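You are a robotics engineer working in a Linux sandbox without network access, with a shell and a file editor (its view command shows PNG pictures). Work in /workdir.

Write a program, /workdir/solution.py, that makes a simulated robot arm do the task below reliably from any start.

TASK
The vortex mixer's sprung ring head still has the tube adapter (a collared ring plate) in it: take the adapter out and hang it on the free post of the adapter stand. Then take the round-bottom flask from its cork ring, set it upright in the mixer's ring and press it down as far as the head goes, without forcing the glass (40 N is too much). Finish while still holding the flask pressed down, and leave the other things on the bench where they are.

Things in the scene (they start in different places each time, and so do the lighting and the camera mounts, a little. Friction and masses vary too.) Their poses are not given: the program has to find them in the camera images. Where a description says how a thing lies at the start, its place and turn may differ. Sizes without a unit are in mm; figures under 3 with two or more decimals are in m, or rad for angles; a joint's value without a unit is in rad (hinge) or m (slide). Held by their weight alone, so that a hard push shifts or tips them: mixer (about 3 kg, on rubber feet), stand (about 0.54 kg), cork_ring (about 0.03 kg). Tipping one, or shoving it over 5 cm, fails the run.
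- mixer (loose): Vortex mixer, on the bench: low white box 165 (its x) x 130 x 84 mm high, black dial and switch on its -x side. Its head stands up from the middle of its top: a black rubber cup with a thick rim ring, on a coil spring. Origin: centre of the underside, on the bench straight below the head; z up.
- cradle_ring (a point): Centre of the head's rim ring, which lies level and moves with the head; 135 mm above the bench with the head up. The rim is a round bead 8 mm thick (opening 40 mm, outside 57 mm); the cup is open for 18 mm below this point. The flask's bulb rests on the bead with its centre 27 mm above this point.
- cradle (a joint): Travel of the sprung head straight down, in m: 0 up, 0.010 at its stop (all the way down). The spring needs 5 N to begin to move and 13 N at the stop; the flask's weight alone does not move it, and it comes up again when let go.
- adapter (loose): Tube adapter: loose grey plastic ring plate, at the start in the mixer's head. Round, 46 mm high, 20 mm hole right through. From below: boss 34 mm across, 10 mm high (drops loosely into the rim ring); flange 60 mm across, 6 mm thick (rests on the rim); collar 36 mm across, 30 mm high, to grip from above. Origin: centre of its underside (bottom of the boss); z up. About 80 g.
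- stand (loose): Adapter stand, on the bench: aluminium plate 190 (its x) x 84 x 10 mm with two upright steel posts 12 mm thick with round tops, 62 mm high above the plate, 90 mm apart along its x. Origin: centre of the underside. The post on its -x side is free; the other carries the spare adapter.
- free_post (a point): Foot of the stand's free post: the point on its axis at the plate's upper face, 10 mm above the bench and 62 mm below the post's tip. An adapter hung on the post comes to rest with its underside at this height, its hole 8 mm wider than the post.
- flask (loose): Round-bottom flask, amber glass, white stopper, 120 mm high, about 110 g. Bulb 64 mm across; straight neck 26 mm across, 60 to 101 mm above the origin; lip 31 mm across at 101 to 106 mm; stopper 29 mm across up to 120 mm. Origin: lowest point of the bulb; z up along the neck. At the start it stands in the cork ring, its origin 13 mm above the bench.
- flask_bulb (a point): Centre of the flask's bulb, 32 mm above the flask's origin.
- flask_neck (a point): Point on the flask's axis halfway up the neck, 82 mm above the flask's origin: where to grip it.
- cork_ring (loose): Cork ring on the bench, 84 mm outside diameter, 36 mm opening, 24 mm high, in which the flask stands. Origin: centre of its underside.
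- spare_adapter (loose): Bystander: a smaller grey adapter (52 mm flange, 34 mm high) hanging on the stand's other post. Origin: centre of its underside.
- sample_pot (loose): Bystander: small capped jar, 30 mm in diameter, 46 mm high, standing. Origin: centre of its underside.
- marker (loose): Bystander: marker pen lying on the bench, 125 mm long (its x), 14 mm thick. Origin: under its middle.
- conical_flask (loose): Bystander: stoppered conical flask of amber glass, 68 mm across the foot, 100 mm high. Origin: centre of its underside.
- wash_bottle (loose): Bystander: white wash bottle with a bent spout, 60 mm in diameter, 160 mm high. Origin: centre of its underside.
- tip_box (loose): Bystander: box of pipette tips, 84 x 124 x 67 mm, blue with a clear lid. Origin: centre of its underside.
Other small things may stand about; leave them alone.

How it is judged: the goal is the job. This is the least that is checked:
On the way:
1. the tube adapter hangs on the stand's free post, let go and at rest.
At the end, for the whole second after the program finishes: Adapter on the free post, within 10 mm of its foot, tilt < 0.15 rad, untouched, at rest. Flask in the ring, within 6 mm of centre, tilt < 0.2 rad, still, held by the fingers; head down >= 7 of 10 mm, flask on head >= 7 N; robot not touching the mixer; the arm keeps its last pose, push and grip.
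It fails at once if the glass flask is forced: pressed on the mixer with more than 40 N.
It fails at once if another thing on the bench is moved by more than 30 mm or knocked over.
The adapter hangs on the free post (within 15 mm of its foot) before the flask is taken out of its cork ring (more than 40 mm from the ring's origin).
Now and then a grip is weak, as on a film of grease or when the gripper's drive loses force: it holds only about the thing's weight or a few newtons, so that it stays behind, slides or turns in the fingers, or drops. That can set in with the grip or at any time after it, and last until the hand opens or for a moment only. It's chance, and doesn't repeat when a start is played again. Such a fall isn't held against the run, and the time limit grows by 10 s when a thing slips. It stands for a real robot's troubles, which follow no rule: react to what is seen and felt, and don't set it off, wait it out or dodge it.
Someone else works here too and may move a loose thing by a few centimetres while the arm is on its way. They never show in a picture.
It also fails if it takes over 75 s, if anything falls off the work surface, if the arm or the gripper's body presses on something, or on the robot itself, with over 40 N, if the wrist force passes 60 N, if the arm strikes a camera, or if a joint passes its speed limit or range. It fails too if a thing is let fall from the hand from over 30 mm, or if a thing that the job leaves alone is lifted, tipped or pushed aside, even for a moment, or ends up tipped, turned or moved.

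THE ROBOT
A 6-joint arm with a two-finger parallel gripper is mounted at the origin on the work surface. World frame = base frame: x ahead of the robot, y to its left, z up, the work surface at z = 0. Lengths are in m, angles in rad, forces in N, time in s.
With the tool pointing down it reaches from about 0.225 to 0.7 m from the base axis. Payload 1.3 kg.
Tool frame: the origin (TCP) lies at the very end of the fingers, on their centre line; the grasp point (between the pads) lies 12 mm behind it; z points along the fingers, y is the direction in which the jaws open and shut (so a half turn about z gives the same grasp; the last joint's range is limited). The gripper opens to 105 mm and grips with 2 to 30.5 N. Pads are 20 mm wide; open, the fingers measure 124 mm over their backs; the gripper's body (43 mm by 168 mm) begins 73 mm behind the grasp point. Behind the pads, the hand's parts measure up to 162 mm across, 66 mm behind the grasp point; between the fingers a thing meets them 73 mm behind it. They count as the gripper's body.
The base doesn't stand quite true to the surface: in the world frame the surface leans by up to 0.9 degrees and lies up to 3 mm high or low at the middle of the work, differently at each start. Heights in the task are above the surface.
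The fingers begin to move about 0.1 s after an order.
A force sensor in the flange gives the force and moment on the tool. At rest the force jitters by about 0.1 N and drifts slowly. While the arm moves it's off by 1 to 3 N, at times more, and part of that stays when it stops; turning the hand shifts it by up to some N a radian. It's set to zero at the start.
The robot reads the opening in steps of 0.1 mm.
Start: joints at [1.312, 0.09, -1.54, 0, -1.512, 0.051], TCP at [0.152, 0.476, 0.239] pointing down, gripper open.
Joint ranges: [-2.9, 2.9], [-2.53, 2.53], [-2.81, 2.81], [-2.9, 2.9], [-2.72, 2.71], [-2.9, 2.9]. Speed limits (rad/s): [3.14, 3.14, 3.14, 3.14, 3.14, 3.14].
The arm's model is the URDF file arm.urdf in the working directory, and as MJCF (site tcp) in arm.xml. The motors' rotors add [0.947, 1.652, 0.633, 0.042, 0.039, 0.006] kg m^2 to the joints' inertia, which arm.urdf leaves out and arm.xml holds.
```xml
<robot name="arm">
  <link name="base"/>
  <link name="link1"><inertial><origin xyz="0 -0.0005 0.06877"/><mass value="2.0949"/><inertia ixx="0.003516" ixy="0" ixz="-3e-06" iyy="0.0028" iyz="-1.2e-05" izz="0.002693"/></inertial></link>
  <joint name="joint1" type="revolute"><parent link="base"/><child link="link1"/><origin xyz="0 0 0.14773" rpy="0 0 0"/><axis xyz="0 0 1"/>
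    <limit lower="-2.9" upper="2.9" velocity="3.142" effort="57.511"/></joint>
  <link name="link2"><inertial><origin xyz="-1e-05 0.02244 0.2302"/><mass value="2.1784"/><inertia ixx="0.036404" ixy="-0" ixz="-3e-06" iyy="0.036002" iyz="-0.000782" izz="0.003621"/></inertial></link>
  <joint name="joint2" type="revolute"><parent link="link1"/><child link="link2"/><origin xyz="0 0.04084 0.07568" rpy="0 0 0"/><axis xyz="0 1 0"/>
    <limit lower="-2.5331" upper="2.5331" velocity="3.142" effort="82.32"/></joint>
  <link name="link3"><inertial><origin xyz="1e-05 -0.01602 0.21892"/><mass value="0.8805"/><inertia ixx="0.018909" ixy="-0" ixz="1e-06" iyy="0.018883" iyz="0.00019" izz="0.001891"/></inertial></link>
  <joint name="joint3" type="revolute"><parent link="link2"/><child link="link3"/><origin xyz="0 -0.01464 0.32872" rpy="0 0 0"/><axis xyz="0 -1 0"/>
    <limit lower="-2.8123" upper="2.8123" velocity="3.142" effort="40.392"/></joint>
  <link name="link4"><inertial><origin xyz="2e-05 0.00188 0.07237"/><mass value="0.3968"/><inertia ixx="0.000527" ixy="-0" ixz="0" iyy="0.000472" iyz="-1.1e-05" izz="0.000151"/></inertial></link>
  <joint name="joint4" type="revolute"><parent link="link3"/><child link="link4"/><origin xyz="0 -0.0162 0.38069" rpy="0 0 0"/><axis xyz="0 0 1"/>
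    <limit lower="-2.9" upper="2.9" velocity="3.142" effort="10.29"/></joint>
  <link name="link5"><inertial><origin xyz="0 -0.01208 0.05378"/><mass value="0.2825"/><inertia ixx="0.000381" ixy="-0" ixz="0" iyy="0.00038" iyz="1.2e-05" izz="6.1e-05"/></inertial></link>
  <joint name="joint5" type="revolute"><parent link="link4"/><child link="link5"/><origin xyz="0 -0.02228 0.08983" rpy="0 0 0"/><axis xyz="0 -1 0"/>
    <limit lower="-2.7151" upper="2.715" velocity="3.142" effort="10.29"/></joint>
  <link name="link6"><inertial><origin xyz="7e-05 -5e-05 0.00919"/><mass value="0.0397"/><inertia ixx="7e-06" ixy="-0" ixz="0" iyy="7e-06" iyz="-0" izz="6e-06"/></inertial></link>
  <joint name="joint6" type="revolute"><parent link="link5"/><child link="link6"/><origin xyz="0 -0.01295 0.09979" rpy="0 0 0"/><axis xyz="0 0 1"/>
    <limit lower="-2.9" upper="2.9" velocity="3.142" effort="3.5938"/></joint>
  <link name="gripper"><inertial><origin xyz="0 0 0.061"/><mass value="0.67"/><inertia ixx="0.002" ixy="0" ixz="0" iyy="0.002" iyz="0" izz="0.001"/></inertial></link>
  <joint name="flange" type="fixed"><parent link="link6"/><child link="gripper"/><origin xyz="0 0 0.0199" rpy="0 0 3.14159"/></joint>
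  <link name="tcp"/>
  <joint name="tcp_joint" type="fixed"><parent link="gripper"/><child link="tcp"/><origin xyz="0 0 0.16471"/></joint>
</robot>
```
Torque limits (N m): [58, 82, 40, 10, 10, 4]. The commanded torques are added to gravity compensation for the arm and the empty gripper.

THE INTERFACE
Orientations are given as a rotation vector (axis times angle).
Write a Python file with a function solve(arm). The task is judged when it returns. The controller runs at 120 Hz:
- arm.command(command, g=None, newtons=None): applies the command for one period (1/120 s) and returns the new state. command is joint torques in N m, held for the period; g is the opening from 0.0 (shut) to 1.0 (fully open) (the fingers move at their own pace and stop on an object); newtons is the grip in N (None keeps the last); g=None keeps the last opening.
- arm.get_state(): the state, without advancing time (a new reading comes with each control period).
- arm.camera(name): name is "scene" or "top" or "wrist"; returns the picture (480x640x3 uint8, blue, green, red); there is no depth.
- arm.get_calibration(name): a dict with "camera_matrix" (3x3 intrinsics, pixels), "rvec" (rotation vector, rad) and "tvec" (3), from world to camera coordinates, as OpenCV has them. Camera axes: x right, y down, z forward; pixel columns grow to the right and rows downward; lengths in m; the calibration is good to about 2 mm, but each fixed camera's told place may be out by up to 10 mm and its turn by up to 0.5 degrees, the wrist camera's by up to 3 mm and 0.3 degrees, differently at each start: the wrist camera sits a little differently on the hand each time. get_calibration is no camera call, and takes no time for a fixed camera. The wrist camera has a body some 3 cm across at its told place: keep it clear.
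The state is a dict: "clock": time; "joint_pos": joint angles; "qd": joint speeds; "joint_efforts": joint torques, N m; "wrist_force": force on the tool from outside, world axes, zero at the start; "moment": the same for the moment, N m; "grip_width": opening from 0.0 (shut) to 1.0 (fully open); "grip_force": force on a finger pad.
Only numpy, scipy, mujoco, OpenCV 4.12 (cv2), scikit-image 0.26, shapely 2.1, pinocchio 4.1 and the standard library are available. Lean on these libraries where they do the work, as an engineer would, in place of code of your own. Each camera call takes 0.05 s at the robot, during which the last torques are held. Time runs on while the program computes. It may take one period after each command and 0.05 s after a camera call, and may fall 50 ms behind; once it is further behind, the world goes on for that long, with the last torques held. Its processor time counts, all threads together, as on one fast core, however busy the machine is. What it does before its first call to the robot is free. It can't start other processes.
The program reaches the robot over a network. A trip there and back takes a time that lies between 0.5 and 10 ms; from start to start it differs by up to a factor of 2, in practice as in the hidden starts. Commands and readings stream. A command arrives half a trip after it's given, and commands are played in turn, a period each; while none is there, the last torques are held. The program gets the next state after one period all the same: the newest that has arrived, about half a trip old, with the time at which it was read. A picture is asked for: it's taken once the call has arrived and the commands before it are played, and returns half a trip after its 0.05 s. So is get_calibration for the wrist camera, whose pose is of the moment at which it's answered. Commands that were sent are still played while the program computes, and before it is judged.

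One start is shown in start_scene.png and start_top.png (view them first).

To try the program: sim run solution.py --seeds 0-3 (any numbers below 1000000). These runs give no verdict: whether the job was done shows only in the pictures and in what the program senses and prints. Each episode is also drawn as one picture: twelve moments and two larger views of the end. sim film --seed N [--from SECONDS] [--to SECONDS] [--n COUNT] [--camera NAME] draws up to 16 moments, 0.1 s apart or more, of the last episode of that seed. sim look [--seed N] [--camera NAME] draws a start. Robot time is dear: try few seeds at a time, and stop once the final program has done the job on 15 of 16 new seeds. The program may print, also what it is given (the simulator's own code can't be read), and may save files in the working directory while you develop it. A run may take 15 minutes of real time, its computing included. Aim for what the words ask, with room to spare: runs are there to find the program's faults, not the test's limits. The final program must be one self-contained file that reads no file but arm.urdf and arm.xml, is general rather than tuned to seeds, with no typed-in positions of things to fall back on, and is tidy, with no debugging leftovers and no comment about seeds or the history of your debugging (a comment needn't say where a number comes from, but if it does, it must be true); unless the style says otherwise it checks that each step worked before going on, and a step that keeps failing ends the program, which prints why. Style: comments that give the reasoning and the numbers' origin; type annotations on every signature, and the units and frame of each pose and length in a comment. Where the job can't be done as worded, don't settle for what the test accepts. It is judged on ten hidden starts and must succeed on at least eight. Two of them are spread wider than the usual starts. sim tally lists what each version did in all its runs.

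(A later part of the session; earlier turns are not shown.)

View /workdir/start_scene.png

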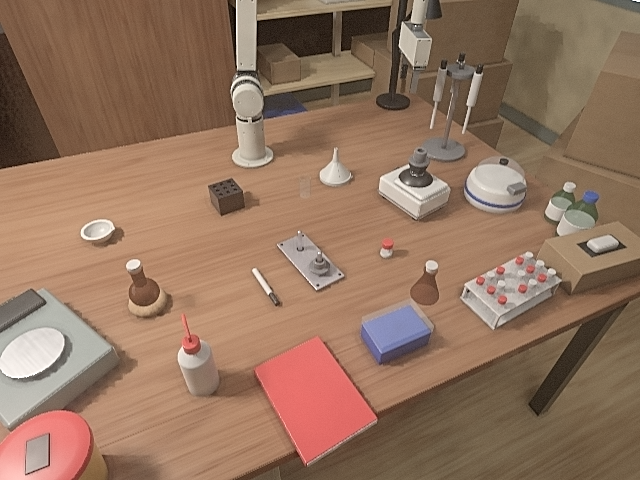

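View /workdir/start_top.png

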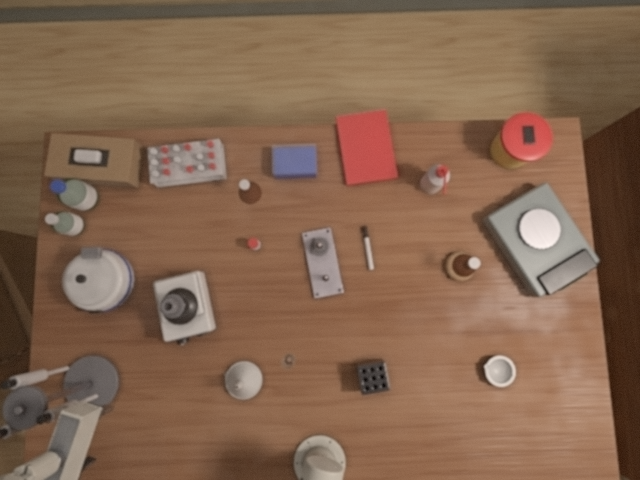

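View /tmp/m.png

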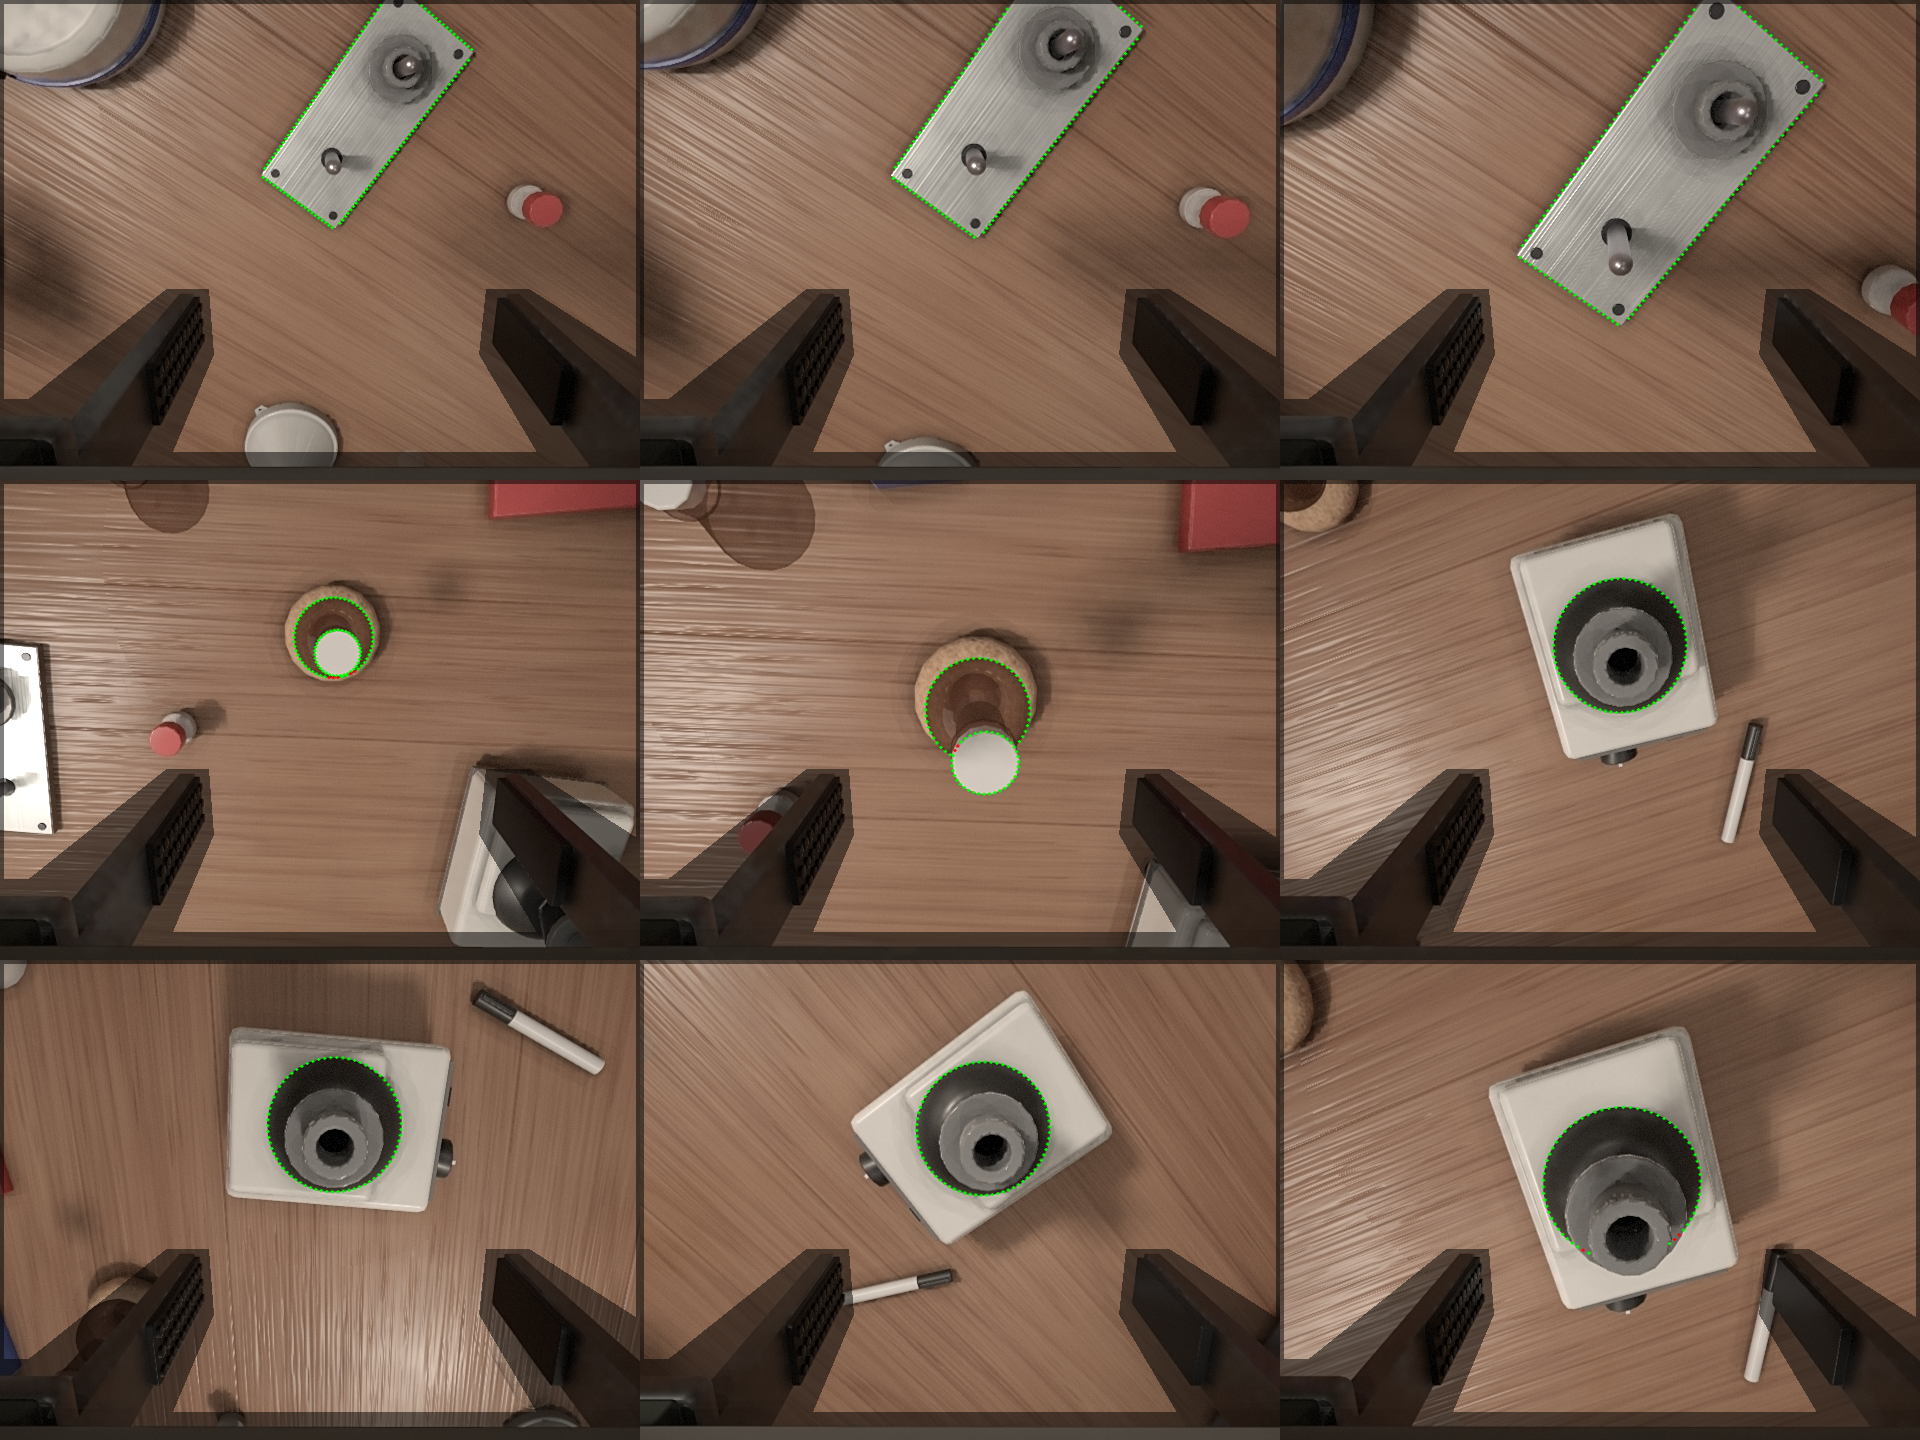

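```bash
cd /workdir; sim run dev/rec.py --seeds 4; python dev/show.py $(ls -t data/r*.pkl | head -1) 4 99
```

View /tmp/m.png

```text
seed 4: ran (34.7 s, 0.35 s of it while the program computed)
  peaks (forces smoothed over 0.04 s; joint_speed as a share of its limit): {'wrist_N': 22.62, 'joint_speed': 0.54}
  printed:
    grip 0.03470017133066819 24.99972464516759 [0.587 2.665 0.633]
    Pose(p=array([ 0.002, -0.   ,  0.021]), R=array([[ 0.99 ,  0.135, -0.027],
           [ 0.136, -0.991,  0.01 ],
           [-0.026, -0.013, -1.   ]]))
    touch True [ 0.    -0.     0.003] [ 0.637 -1.23   3.574]
    grip 0.028767561393489436 30.000216364860535 [-0.568  2.479  0.793]
    0 [-0.344  0.105  4.766] [-0.272  0.108 -0.135] [0. 0. 0.] 0.028767561393489436
    15 [-0.261  0.13   3.466] [-0.216  0.127  0.066] [-0.187 -0.135 -0.417] 0.028767561393489436
    30 [-0.171  0.139  2.025] [-0.14   0.133  0.124] [-0.091 -0.11  -0.804] 0.028767561393489436
    45 [-0.126  0.157  0.492] [-0.104  0.149  0.092] [ 0.467 -0.937 -0.241] 0.028767561393489436
    60 [ 0.383  0.215 -0.39 ] [0.3   0.191 0.711] [ 0.733 -0.735  1.826] 0.028767561393489436
    75 [ 0.922  0.27  -0.672] [0.717 0.231 1.929] [ 0.283 -1.418  5.312] 0.028767561393489436
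    90 [ 0.796  0.237 -2.705] [0.614 0.204 1.397] [ 0.491 -1.533  7.004] 0.028767561393489436
    105 [ 0.76   0.21  -4.728] [0.595 0.182 0.873] [ 0.73  -1.008  7.895] 0.028767561393489436
    120 [ 0.75   0.172 -6.412] [0.589 0.145 0.689] [ 0.109 -0.841  9.819] 0.028767561393489436
    135 [ 0.719  0.144 -8.104] [0.57  0.124 0.497] [ 1.032 -0.168 10.797] 0.028767561393489436
    150 [ 0.701  0.136 -9.608] [0.557 0.117 0.431] [ 0.876 -0.518 11.756] 0.028767561393489436
    165 [  0.738   0.108 -10.852] [0.587 0.092 0.515] [ 0.982 -1.669 12.808] 0.028767561393489436
    180 [  0.862   0.094 -10.93 ] [0.679 0.074 1.318] [ 1.086 -1.536 15.595] 0.028767561393489436
    195 [  0.915   0.073 -11.   ] [0.714 0.052 1.626] [ 0.708 -2.037 18.155] 0.028767561393489436
    210 [  0.861   0.033 -11.06 ] [0.664 0.016 1.504] [ 1.039 -2.12  20.248] 0.028767561393489436
    225 [  0.868   0.003 -11.134] [ 0.677 -0.01   1.049] [ 1.272 -2.207 22.009] 0.028767561393489436
    240 [  0.868   0.004 -11.135] [ 0.678 -0.009  0.424] [ 1.249 -2.297 22.732] 0.028767561393489436
    255 [  0.884   0.004 -11.118] [ 0.691 -0.009 -0.184] [ 1.206 -2.279 22.559] 0.028767561393489436
    270 [  0.913   0.013 -11.11 ] [ 0.719 -0.001 -0.743] [ 1.055 -2.271 21.576] 0.028767561393489436
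    285 [  0.771  -0.001 -11.061] [ 0.609 -0.011 -1.024] [ 1.424 -1.768 19.909] 0.028767561393489436
    300 [  0.684   0.009 -11.027] [ 0.543 -0.001 -0.987] [ 1.572 -1.695 18.337] 0.028767561393489436
    315 [  0.691   0.005 -10.985] [ 0.552 -0.004 -0.692] [ 1.351 -1.423 17.163] 0.028767561393489436
    330 [  0.693   0.01  -10.979] [ 0.554 -0.001 -0.289] [ 1.284 -1.418 16.747] 0.028767561393489436
    345 [  0.708   0.016 -10.965] [0.565 0.006 0.152] [ 1.291 -1.288 16.783] 0.028767561393489436
    360 [  0.694   0.009 -10.993] [ 0.556 -0.     0.489] [ 1.416 -1.27  17.142] 0.028767561393489436
    375 [  0.681  -0.001 -11.027] [ 0.547 -0.008  0.701] [ 1.273 -1.366 17.836] 0.028767561393489436
    390 [  0.656  -0.012 -11.053] [ 0.525 -0.018  0.774] [ 1.542 -1.512 18.975] 0.028767561393489436
    405 [  0.642  -0.011 -11.067] [ 0.512 -0.016  0.701] [ 1.583 -1.517 19.797] 0.028767561393489436
    420 [  0.617  -0.04  -11.074] [ 0.489 -0.043  0.52 ] [ 1.449 -1.501 20.344] 0.028767561393489436
    435 [  0.612  -0.022 -11.092] [ 0.486 -0.025  0.229] [ 1.431 -1.712 20.504] 0.028767561393489436
    450 [  0.621  -0.024 -11.074] [ 0.493 -0.028 -0.017] [ 1.564 -1.519 20.457] 0.028767561393489436
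    465 [  0.637  -0.023 -11.071] [ 0.508 -0.027 -0.267] [ 1.641 -1.669 20.29 ] 0.028767561393489436
    480 [  0.634  -0.018 -11.065] [ 0.506 -0.023 -0.409] [ 1.491 -1.622 19.788] 0.028767561393489436
    495 [  0.654  -0.018 -11.057] [ 0.525 -0.024 -0.45 ] [ 1.459 -1.74  19.097] 0.028767561393489436
    510 [  0.677   0.    -11.041] [ 0.544 -0.006 -0.385] [ 1.35  -1.692 18.565] 0.028767561393489436
    525 [  0.681  -0.014 -11.04 ] [ 0.547 -0.02  -0.279] [ 1.403 -1.65  18.324] 0.028767561393489436
    540 [  0.682   0.001 -11.026] [ 0.547 -0.006 -0.154] [ 1.372 -1.681 18.486] 0.028767561393489436
    555 [  0.673  -0.001 -11.03 ] [ 0.54  -0.008 -0.051] [ 1.372 -1.667 18.478] 0.028767561393489436
    570 [  0.681   0.005 -11.031] [ 0.547 -0.003  0.063] [ 1.267 -1.615 18.364] 0.028767561393489436
    585 [  0.677  -0.002 -11.041] [ 0.544 -0.009  0.172] [ 1.318 -1.724 18.443] 0.028767561393489436
    [ 0.903 -1.401 16.85 ]
    saved data/r220094904.pkl
seed 4 drawn, picture: /workdir/pics/film_5_4.png
1 run
1 t=3.0 MIXER sup 1.00 [573.5  78.   -1.9] d [-0.5  0.  -1.9] axis [0. 0.] tool [ 41.   3. 262.] 
2 t=6.0 MIXER sup 1.00 [574.8  78.3  -2.7] d [-0.7  0.2 -2.7] axis [0. 0.] tool [ 40.5  -1.1 262.7] 
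3 t=7.4 MIXER sup 1.00 [574.1  78.4  -2.3] d [-0.7  0.2 -2.3] axis [0. 0.] tool [ 39.4  -0.4 262.3] 
3 t=7.4 MIXER sup 1.00 [574.2  77.8  -2.4] d [ 0.1 -0.7 -0. ] axis [0. 0.] tool [ 39.5   0.3 262.4] [  74.5   -7.6 -143.8]
3 t=7.4 ADAPTER sup 0.99 [576.   78.4 127.4] d [1.8 0.7 0.8] axis [0. 0.] tool [ 41.4  -0.2 132.6] 
4 t=8.2 ADAPTER sup 0.82 [576.5  78.3 128.3] d [ 0.5 -0.1  0.9] axis [0. 0.] tool [ 0.6  0.3 65.2] 
5 t=9.2 ADAPTER sup 0.77 [576.9  78.2 128.5] d [ 0.3 -0.1  0.2] axis [0. 0.] tool [ 0.3  0.3 21. ] 
6 t=10.4 ADAPTER sup 0.87 [578.1  78.8 188. ] d [1.5 0.5 0.3] axis [-25.7 -13.5] tool [ 1.6 -0.1 21. ] 
7 t=13.5 STAND sup 1.00 [ 541.4 -298.1   -1.8] d [-0.6 -0.1 -1.8] axis [0. 0.] tool [ 53.3   5.1 211.9] 
8 t=14.4 ADAPTER sup 0.91 [ 499.2 -314.    85.5] d [ 0.6 -1.1  0.4] axis [1.6 9.4] tool [ 0.4  0.1 20.6] 
8 t=14.4 STAND sup 1.00 [ 542.  -298.    -1.8] d [0.5 0.2 0.1] axis [0. 0.] tool [  1.2  45.8 107.8] 
9 t=16.6 STAND sup 0.97 [ 541.6 -298.3   -2.8] d [-0.3 -0.3 -1. ] axis [0. 0.] tool [ 1.5 44.5 34.9] 
10 t=17.8 STAND sup 1.00 [ 542.  -297.9   -1.7] d [0.  0.1 0.1] axis [0. 0.] tool [  1.8  44.9 113.5] 
10 t=17.8 ADAPTER sup 0.82 [ 500.4 -314.3    9.7] d [ 0.9 -1.4  1.5] axis [ 12.8 -12.4] tool [  0.1   0.2 102.1] 
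11 t=21.8 FLASK sup 1.00 [504.8 257.3  10.2] d [-0.2  0.3 -2.8] axis [11.9  3.1] tool [ 44.3  -0.2 229.8] 
12 t=22.5 FLASK sup 1.00 [504.7 256.9   9.7] d [-0.1 -0.4 -0.5] axis [6.7 0.2] tool [ -1.    0.2 145.3] 
13 t=24.1 FLASK sup 0.89 [505.4 257.1  11.2] d [0.7 0.2 1.5] axis [-0.7 -3.7] tool [ 0.2  0.  68.7] 
14 t=24.9 FLASK sup 0.97 [505.  257.1  30. ] d [0.3 0.2 1.2] axis [11.7 -3.6] tool [-0.2 -0.1 69. ] 
15 t=25.9 FLASK sup 0.89 [505.4 257.5 175.7] d [0.5 0.5 1.4] axis [  6.7 -12. ] tool [ 0.2 -0.3 68.8] 
16 t=26.9 FLASK sup 1.00 [514.8  70.  181.2] d [0.6 0.2 1.4] axis [  2.8 -10.3] tool [ 0.1 -0.2 68.7] 
16 t=26.9 MIXER sup 1.00 [574.3  77.8  -2. ] d [-1.9  0.  -2. ] axis [0. 0.] tool [ 60.2   0.3 251.9] 
17 t=27.5 FLASK sup 0.89 [575.6  78.3 143.1] d [1.2 0.3 0.1] axis [ -8.6 -14.6] tool [ 0.8 -0.3 70. ] 
17 t=27.5 MIXER sup 1.00 [574.2  77.4  -3.1] d [-0.1 -0.4 -1.1] axis [0. 0.] tool [ -0.8   0.5 216.2] 
18 t=33.0 FLASK sup 0.92 [575.   78.3 118.1] d [-0.   0.6  1.1] axis [  4.2 -15.4] tool [-0.4 -0.7 69.1] 
18 t=33.0 MIXER sup 1.00 [574.4  77.4  -2.4] d [ 0.1 -0.4 -0.5] axis [0. 0.] tool [ -1.4   0.  189.6]
```

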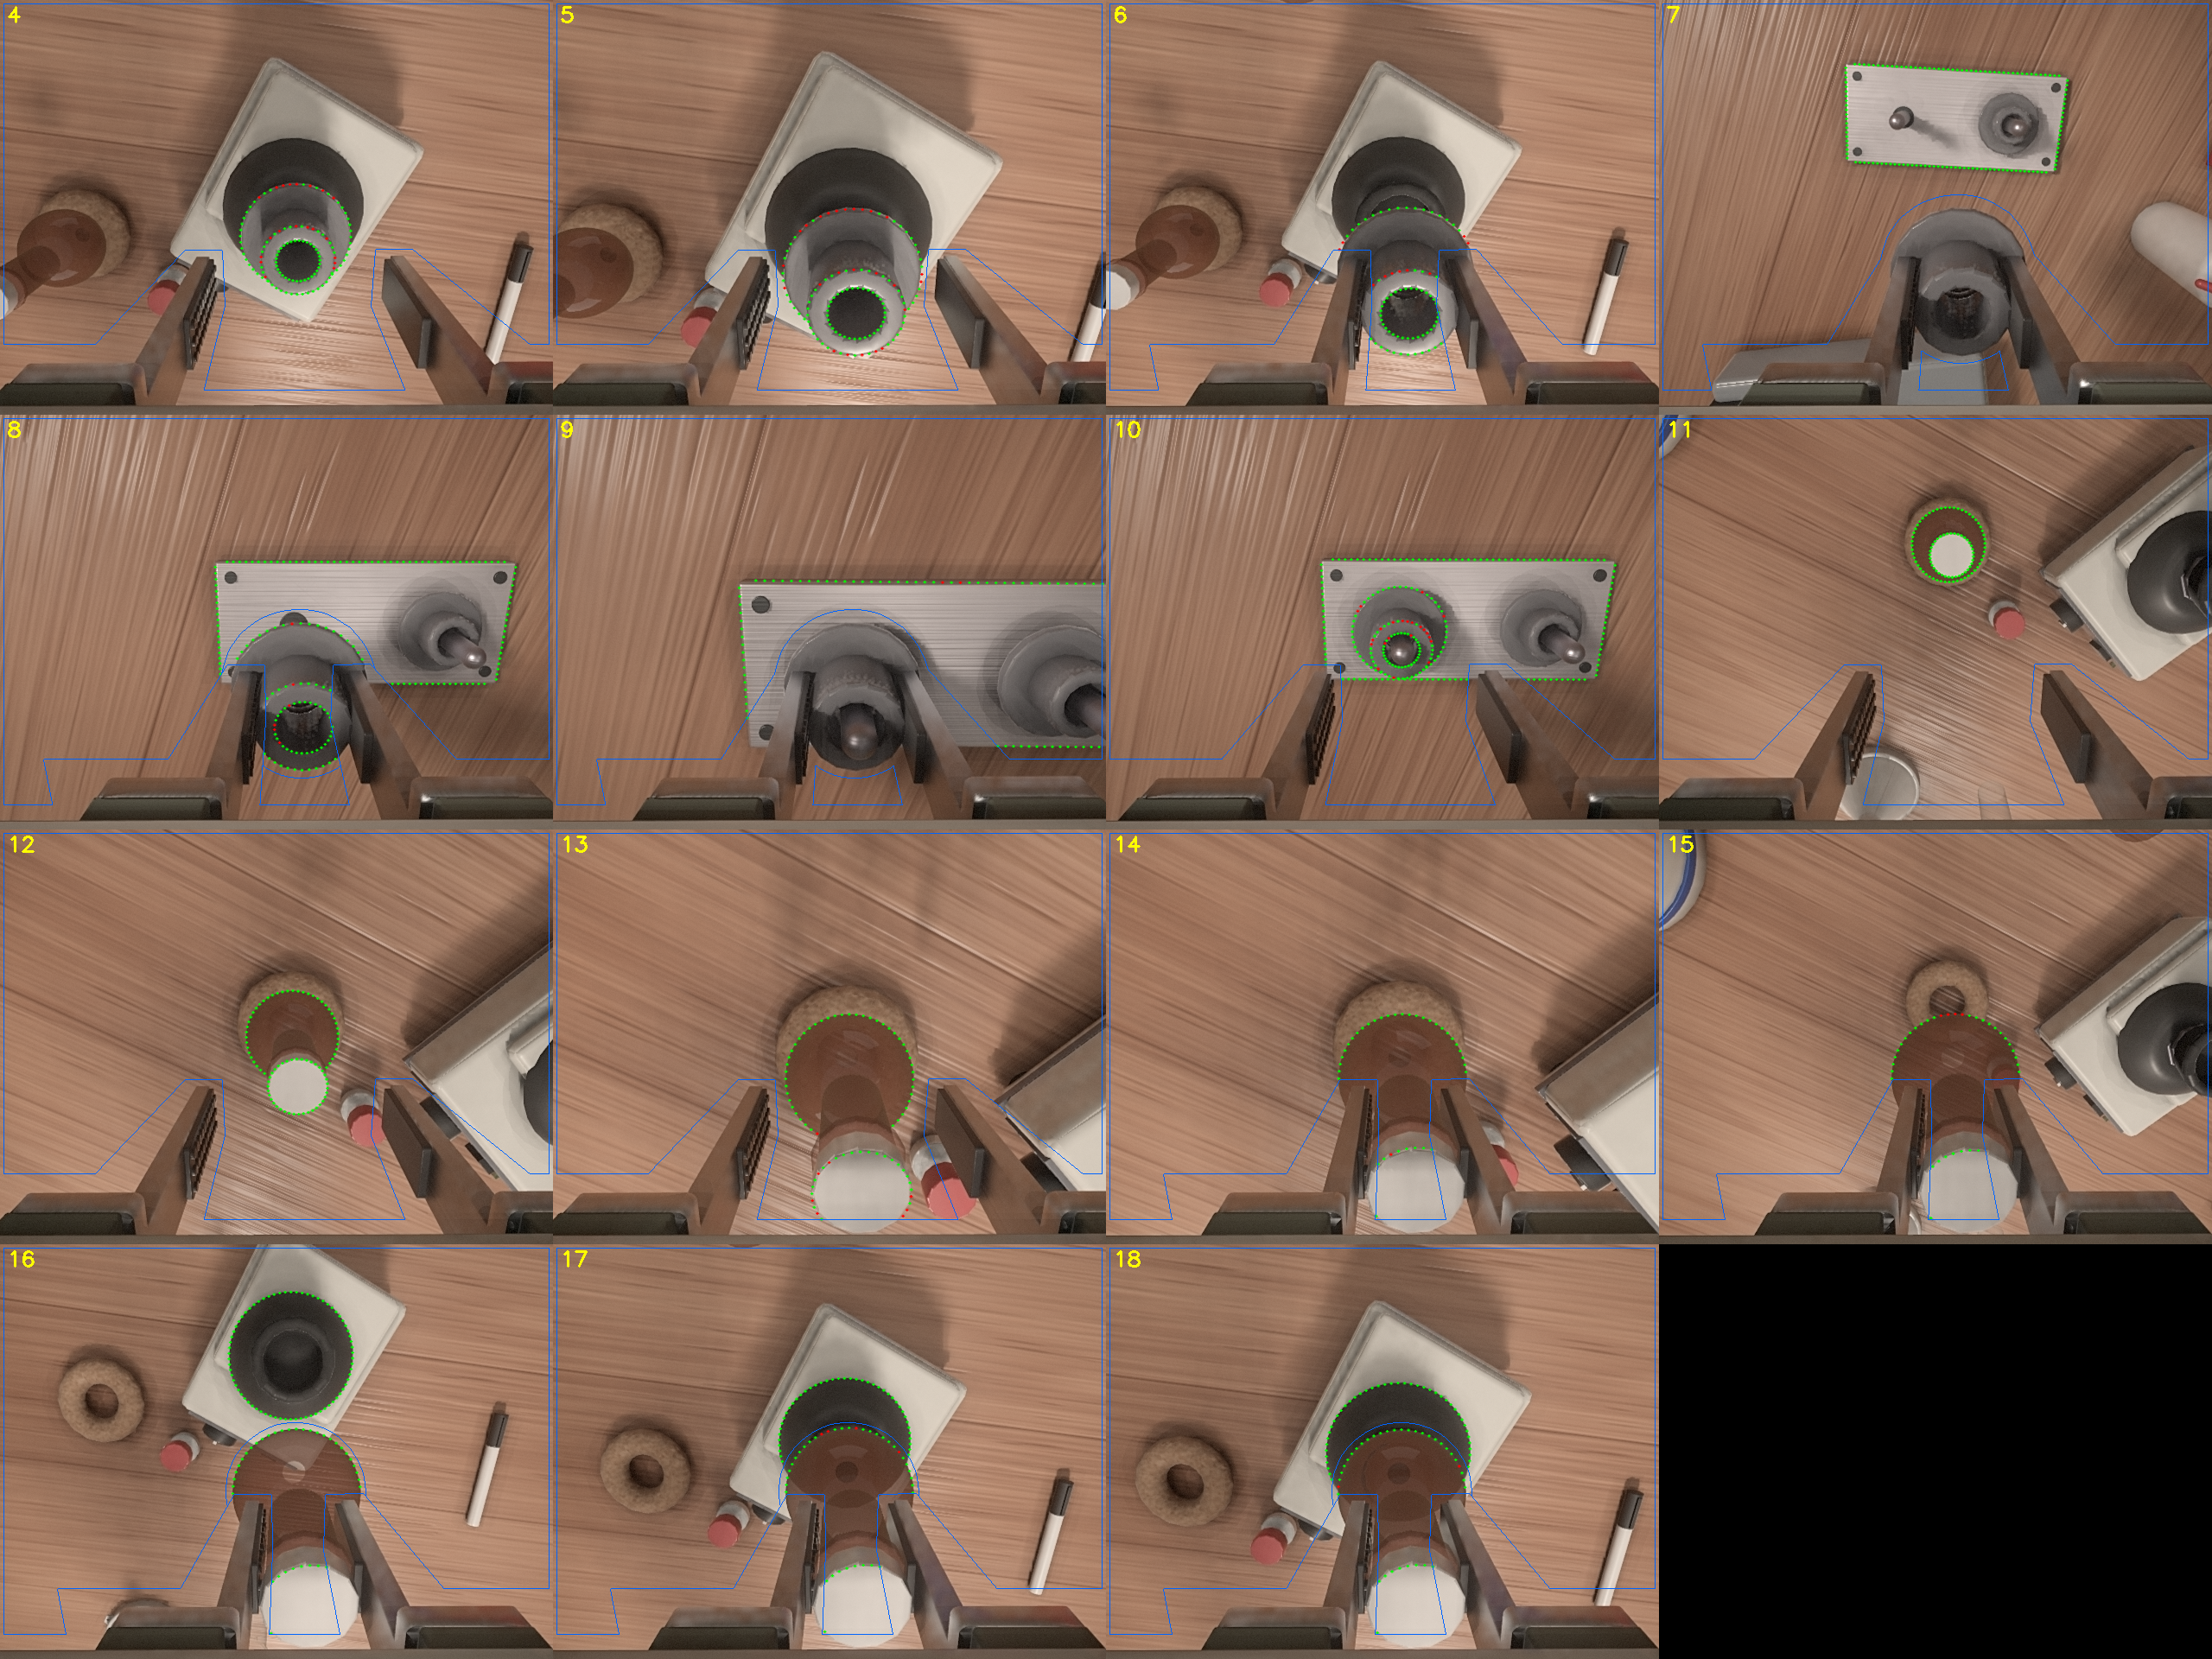

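```bash
cd /workdir; cat > /tmp/a.py <<'E'
import sys,pickle,glob,time; sys.path.insert(0,'dev')
from show import *
R=pickle.load(open('data/r220094904.pkl','rb'))
F={(f['v'][-1],f['shape']):f for f in R['fits']}
v=getview(R,16); p=Pose(*F[16,'MIXER']['pose'])
im=cv2.resize(cv2.convertScaleAbs(v.image,alpha=2.2),None,fx=5,fy=5,interpolation=cv2.INTER_CUBIC)
for r in (.02,.0285):
  for x in v.project(p.to_parent(circle(.135,r,0,0).points)): cv2.circle(im,tuple(((x+.5)*5).astype(int).tolist()),2,(0,255,0),-1)
c=(v.project(p.along(.11))*5).astype(int); a=im[c[1]-400:c[1]+400,c[0]-400:c[0]+400]
b=cv2.resize(R['views'][16][0][200:480,200:480],(800,800),interpolation=cv2.INTER_CUBIC)
cv2.imwrite('/tmp/m.png',np.hstack([a,b]))
rng=np.random.default_rng(0)
for (i,s),f in F.items():
    if i in (3,5,6,8,10,11,13,15,16,17):
        v=getview(R,i); v.clear=f['clear']; p=Pose(*f['pose']); out=[]
        for k in range(8):
            a=rng.uniform(0,7); g=p.nudged(np.r_[heading(a)*rng.uniform(.012,.04),0,0,0]); r=fit([v],getattr(cur,s),g,f['doubt'])
            if np.linalg.norm(r.pose.p-p.p)>.004: out.append(r.support*100)
        print(i,s,f['support'],np.sort(out))
E
OMP_NUM_THREADS=1 python /tmp/a.py
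```

View /tmp/m.png

```text
3 MIXER 1.0 [22.2 27.8 27.8 33.3 48.6]
3 ADAPTER 0.9921875 [26.6 27.3 28.1 30.5 32.  34.4 34.4 51.6]
5 ADAPTER 0.7719298245614035 [24.3 27.  29.  32.9 33.  38.5 46.6 47.4]
6 ADAPTER 0.8666666666666667 [30.6 31.8 39.  40.4 41.5 43.1 48.5 52.4]
8 ADAPTER 0.9054054054054054 [28.4 32.  37.  39.5 41.9 42.9 43.1 48.6]
8 STAND 1.0 [ 6.6 11.2 20.5 30.4 31.9 51.  69.1 72.7]
10 STAND 1.0 [ 2.7  4.   5.3 26.5 58.6 58.6 65.2 68.1]
10 ADAPTER 0.825 [28.8 29.7 34.7 37.8 39.1 39.5 41.4 42.4]
11 FLASK 1.0 [30.1 32.3 37.6 39.8 41.9 41.9 43.9 51.2]
13 FLASK 0.8888888888888888 [19.4 32.1 33.3 33.9 35.1 37.5 42.3 58.4]
15 FLASK 0.8947368421052632 [28.8 32.  38.5 38.5 39.7 43.8 46.  52.1]
16 FLASK 1.0 [29.4 31.  32.2 32.8 38.5 38.8 46.7 59.3]
16 MIXER 1.0 [20.8 26.4 31.9 33.3 35.  37.5 39.1 46. ]
17 FLASK 0.8947368421052632 [20.  26.  26.9 26.9 33.9 39.4 41.2 45. ]
17 MIXER 1.0 [ 0.  11.6 14.6 16.  21.2 28.6 34.1 36.8]
```

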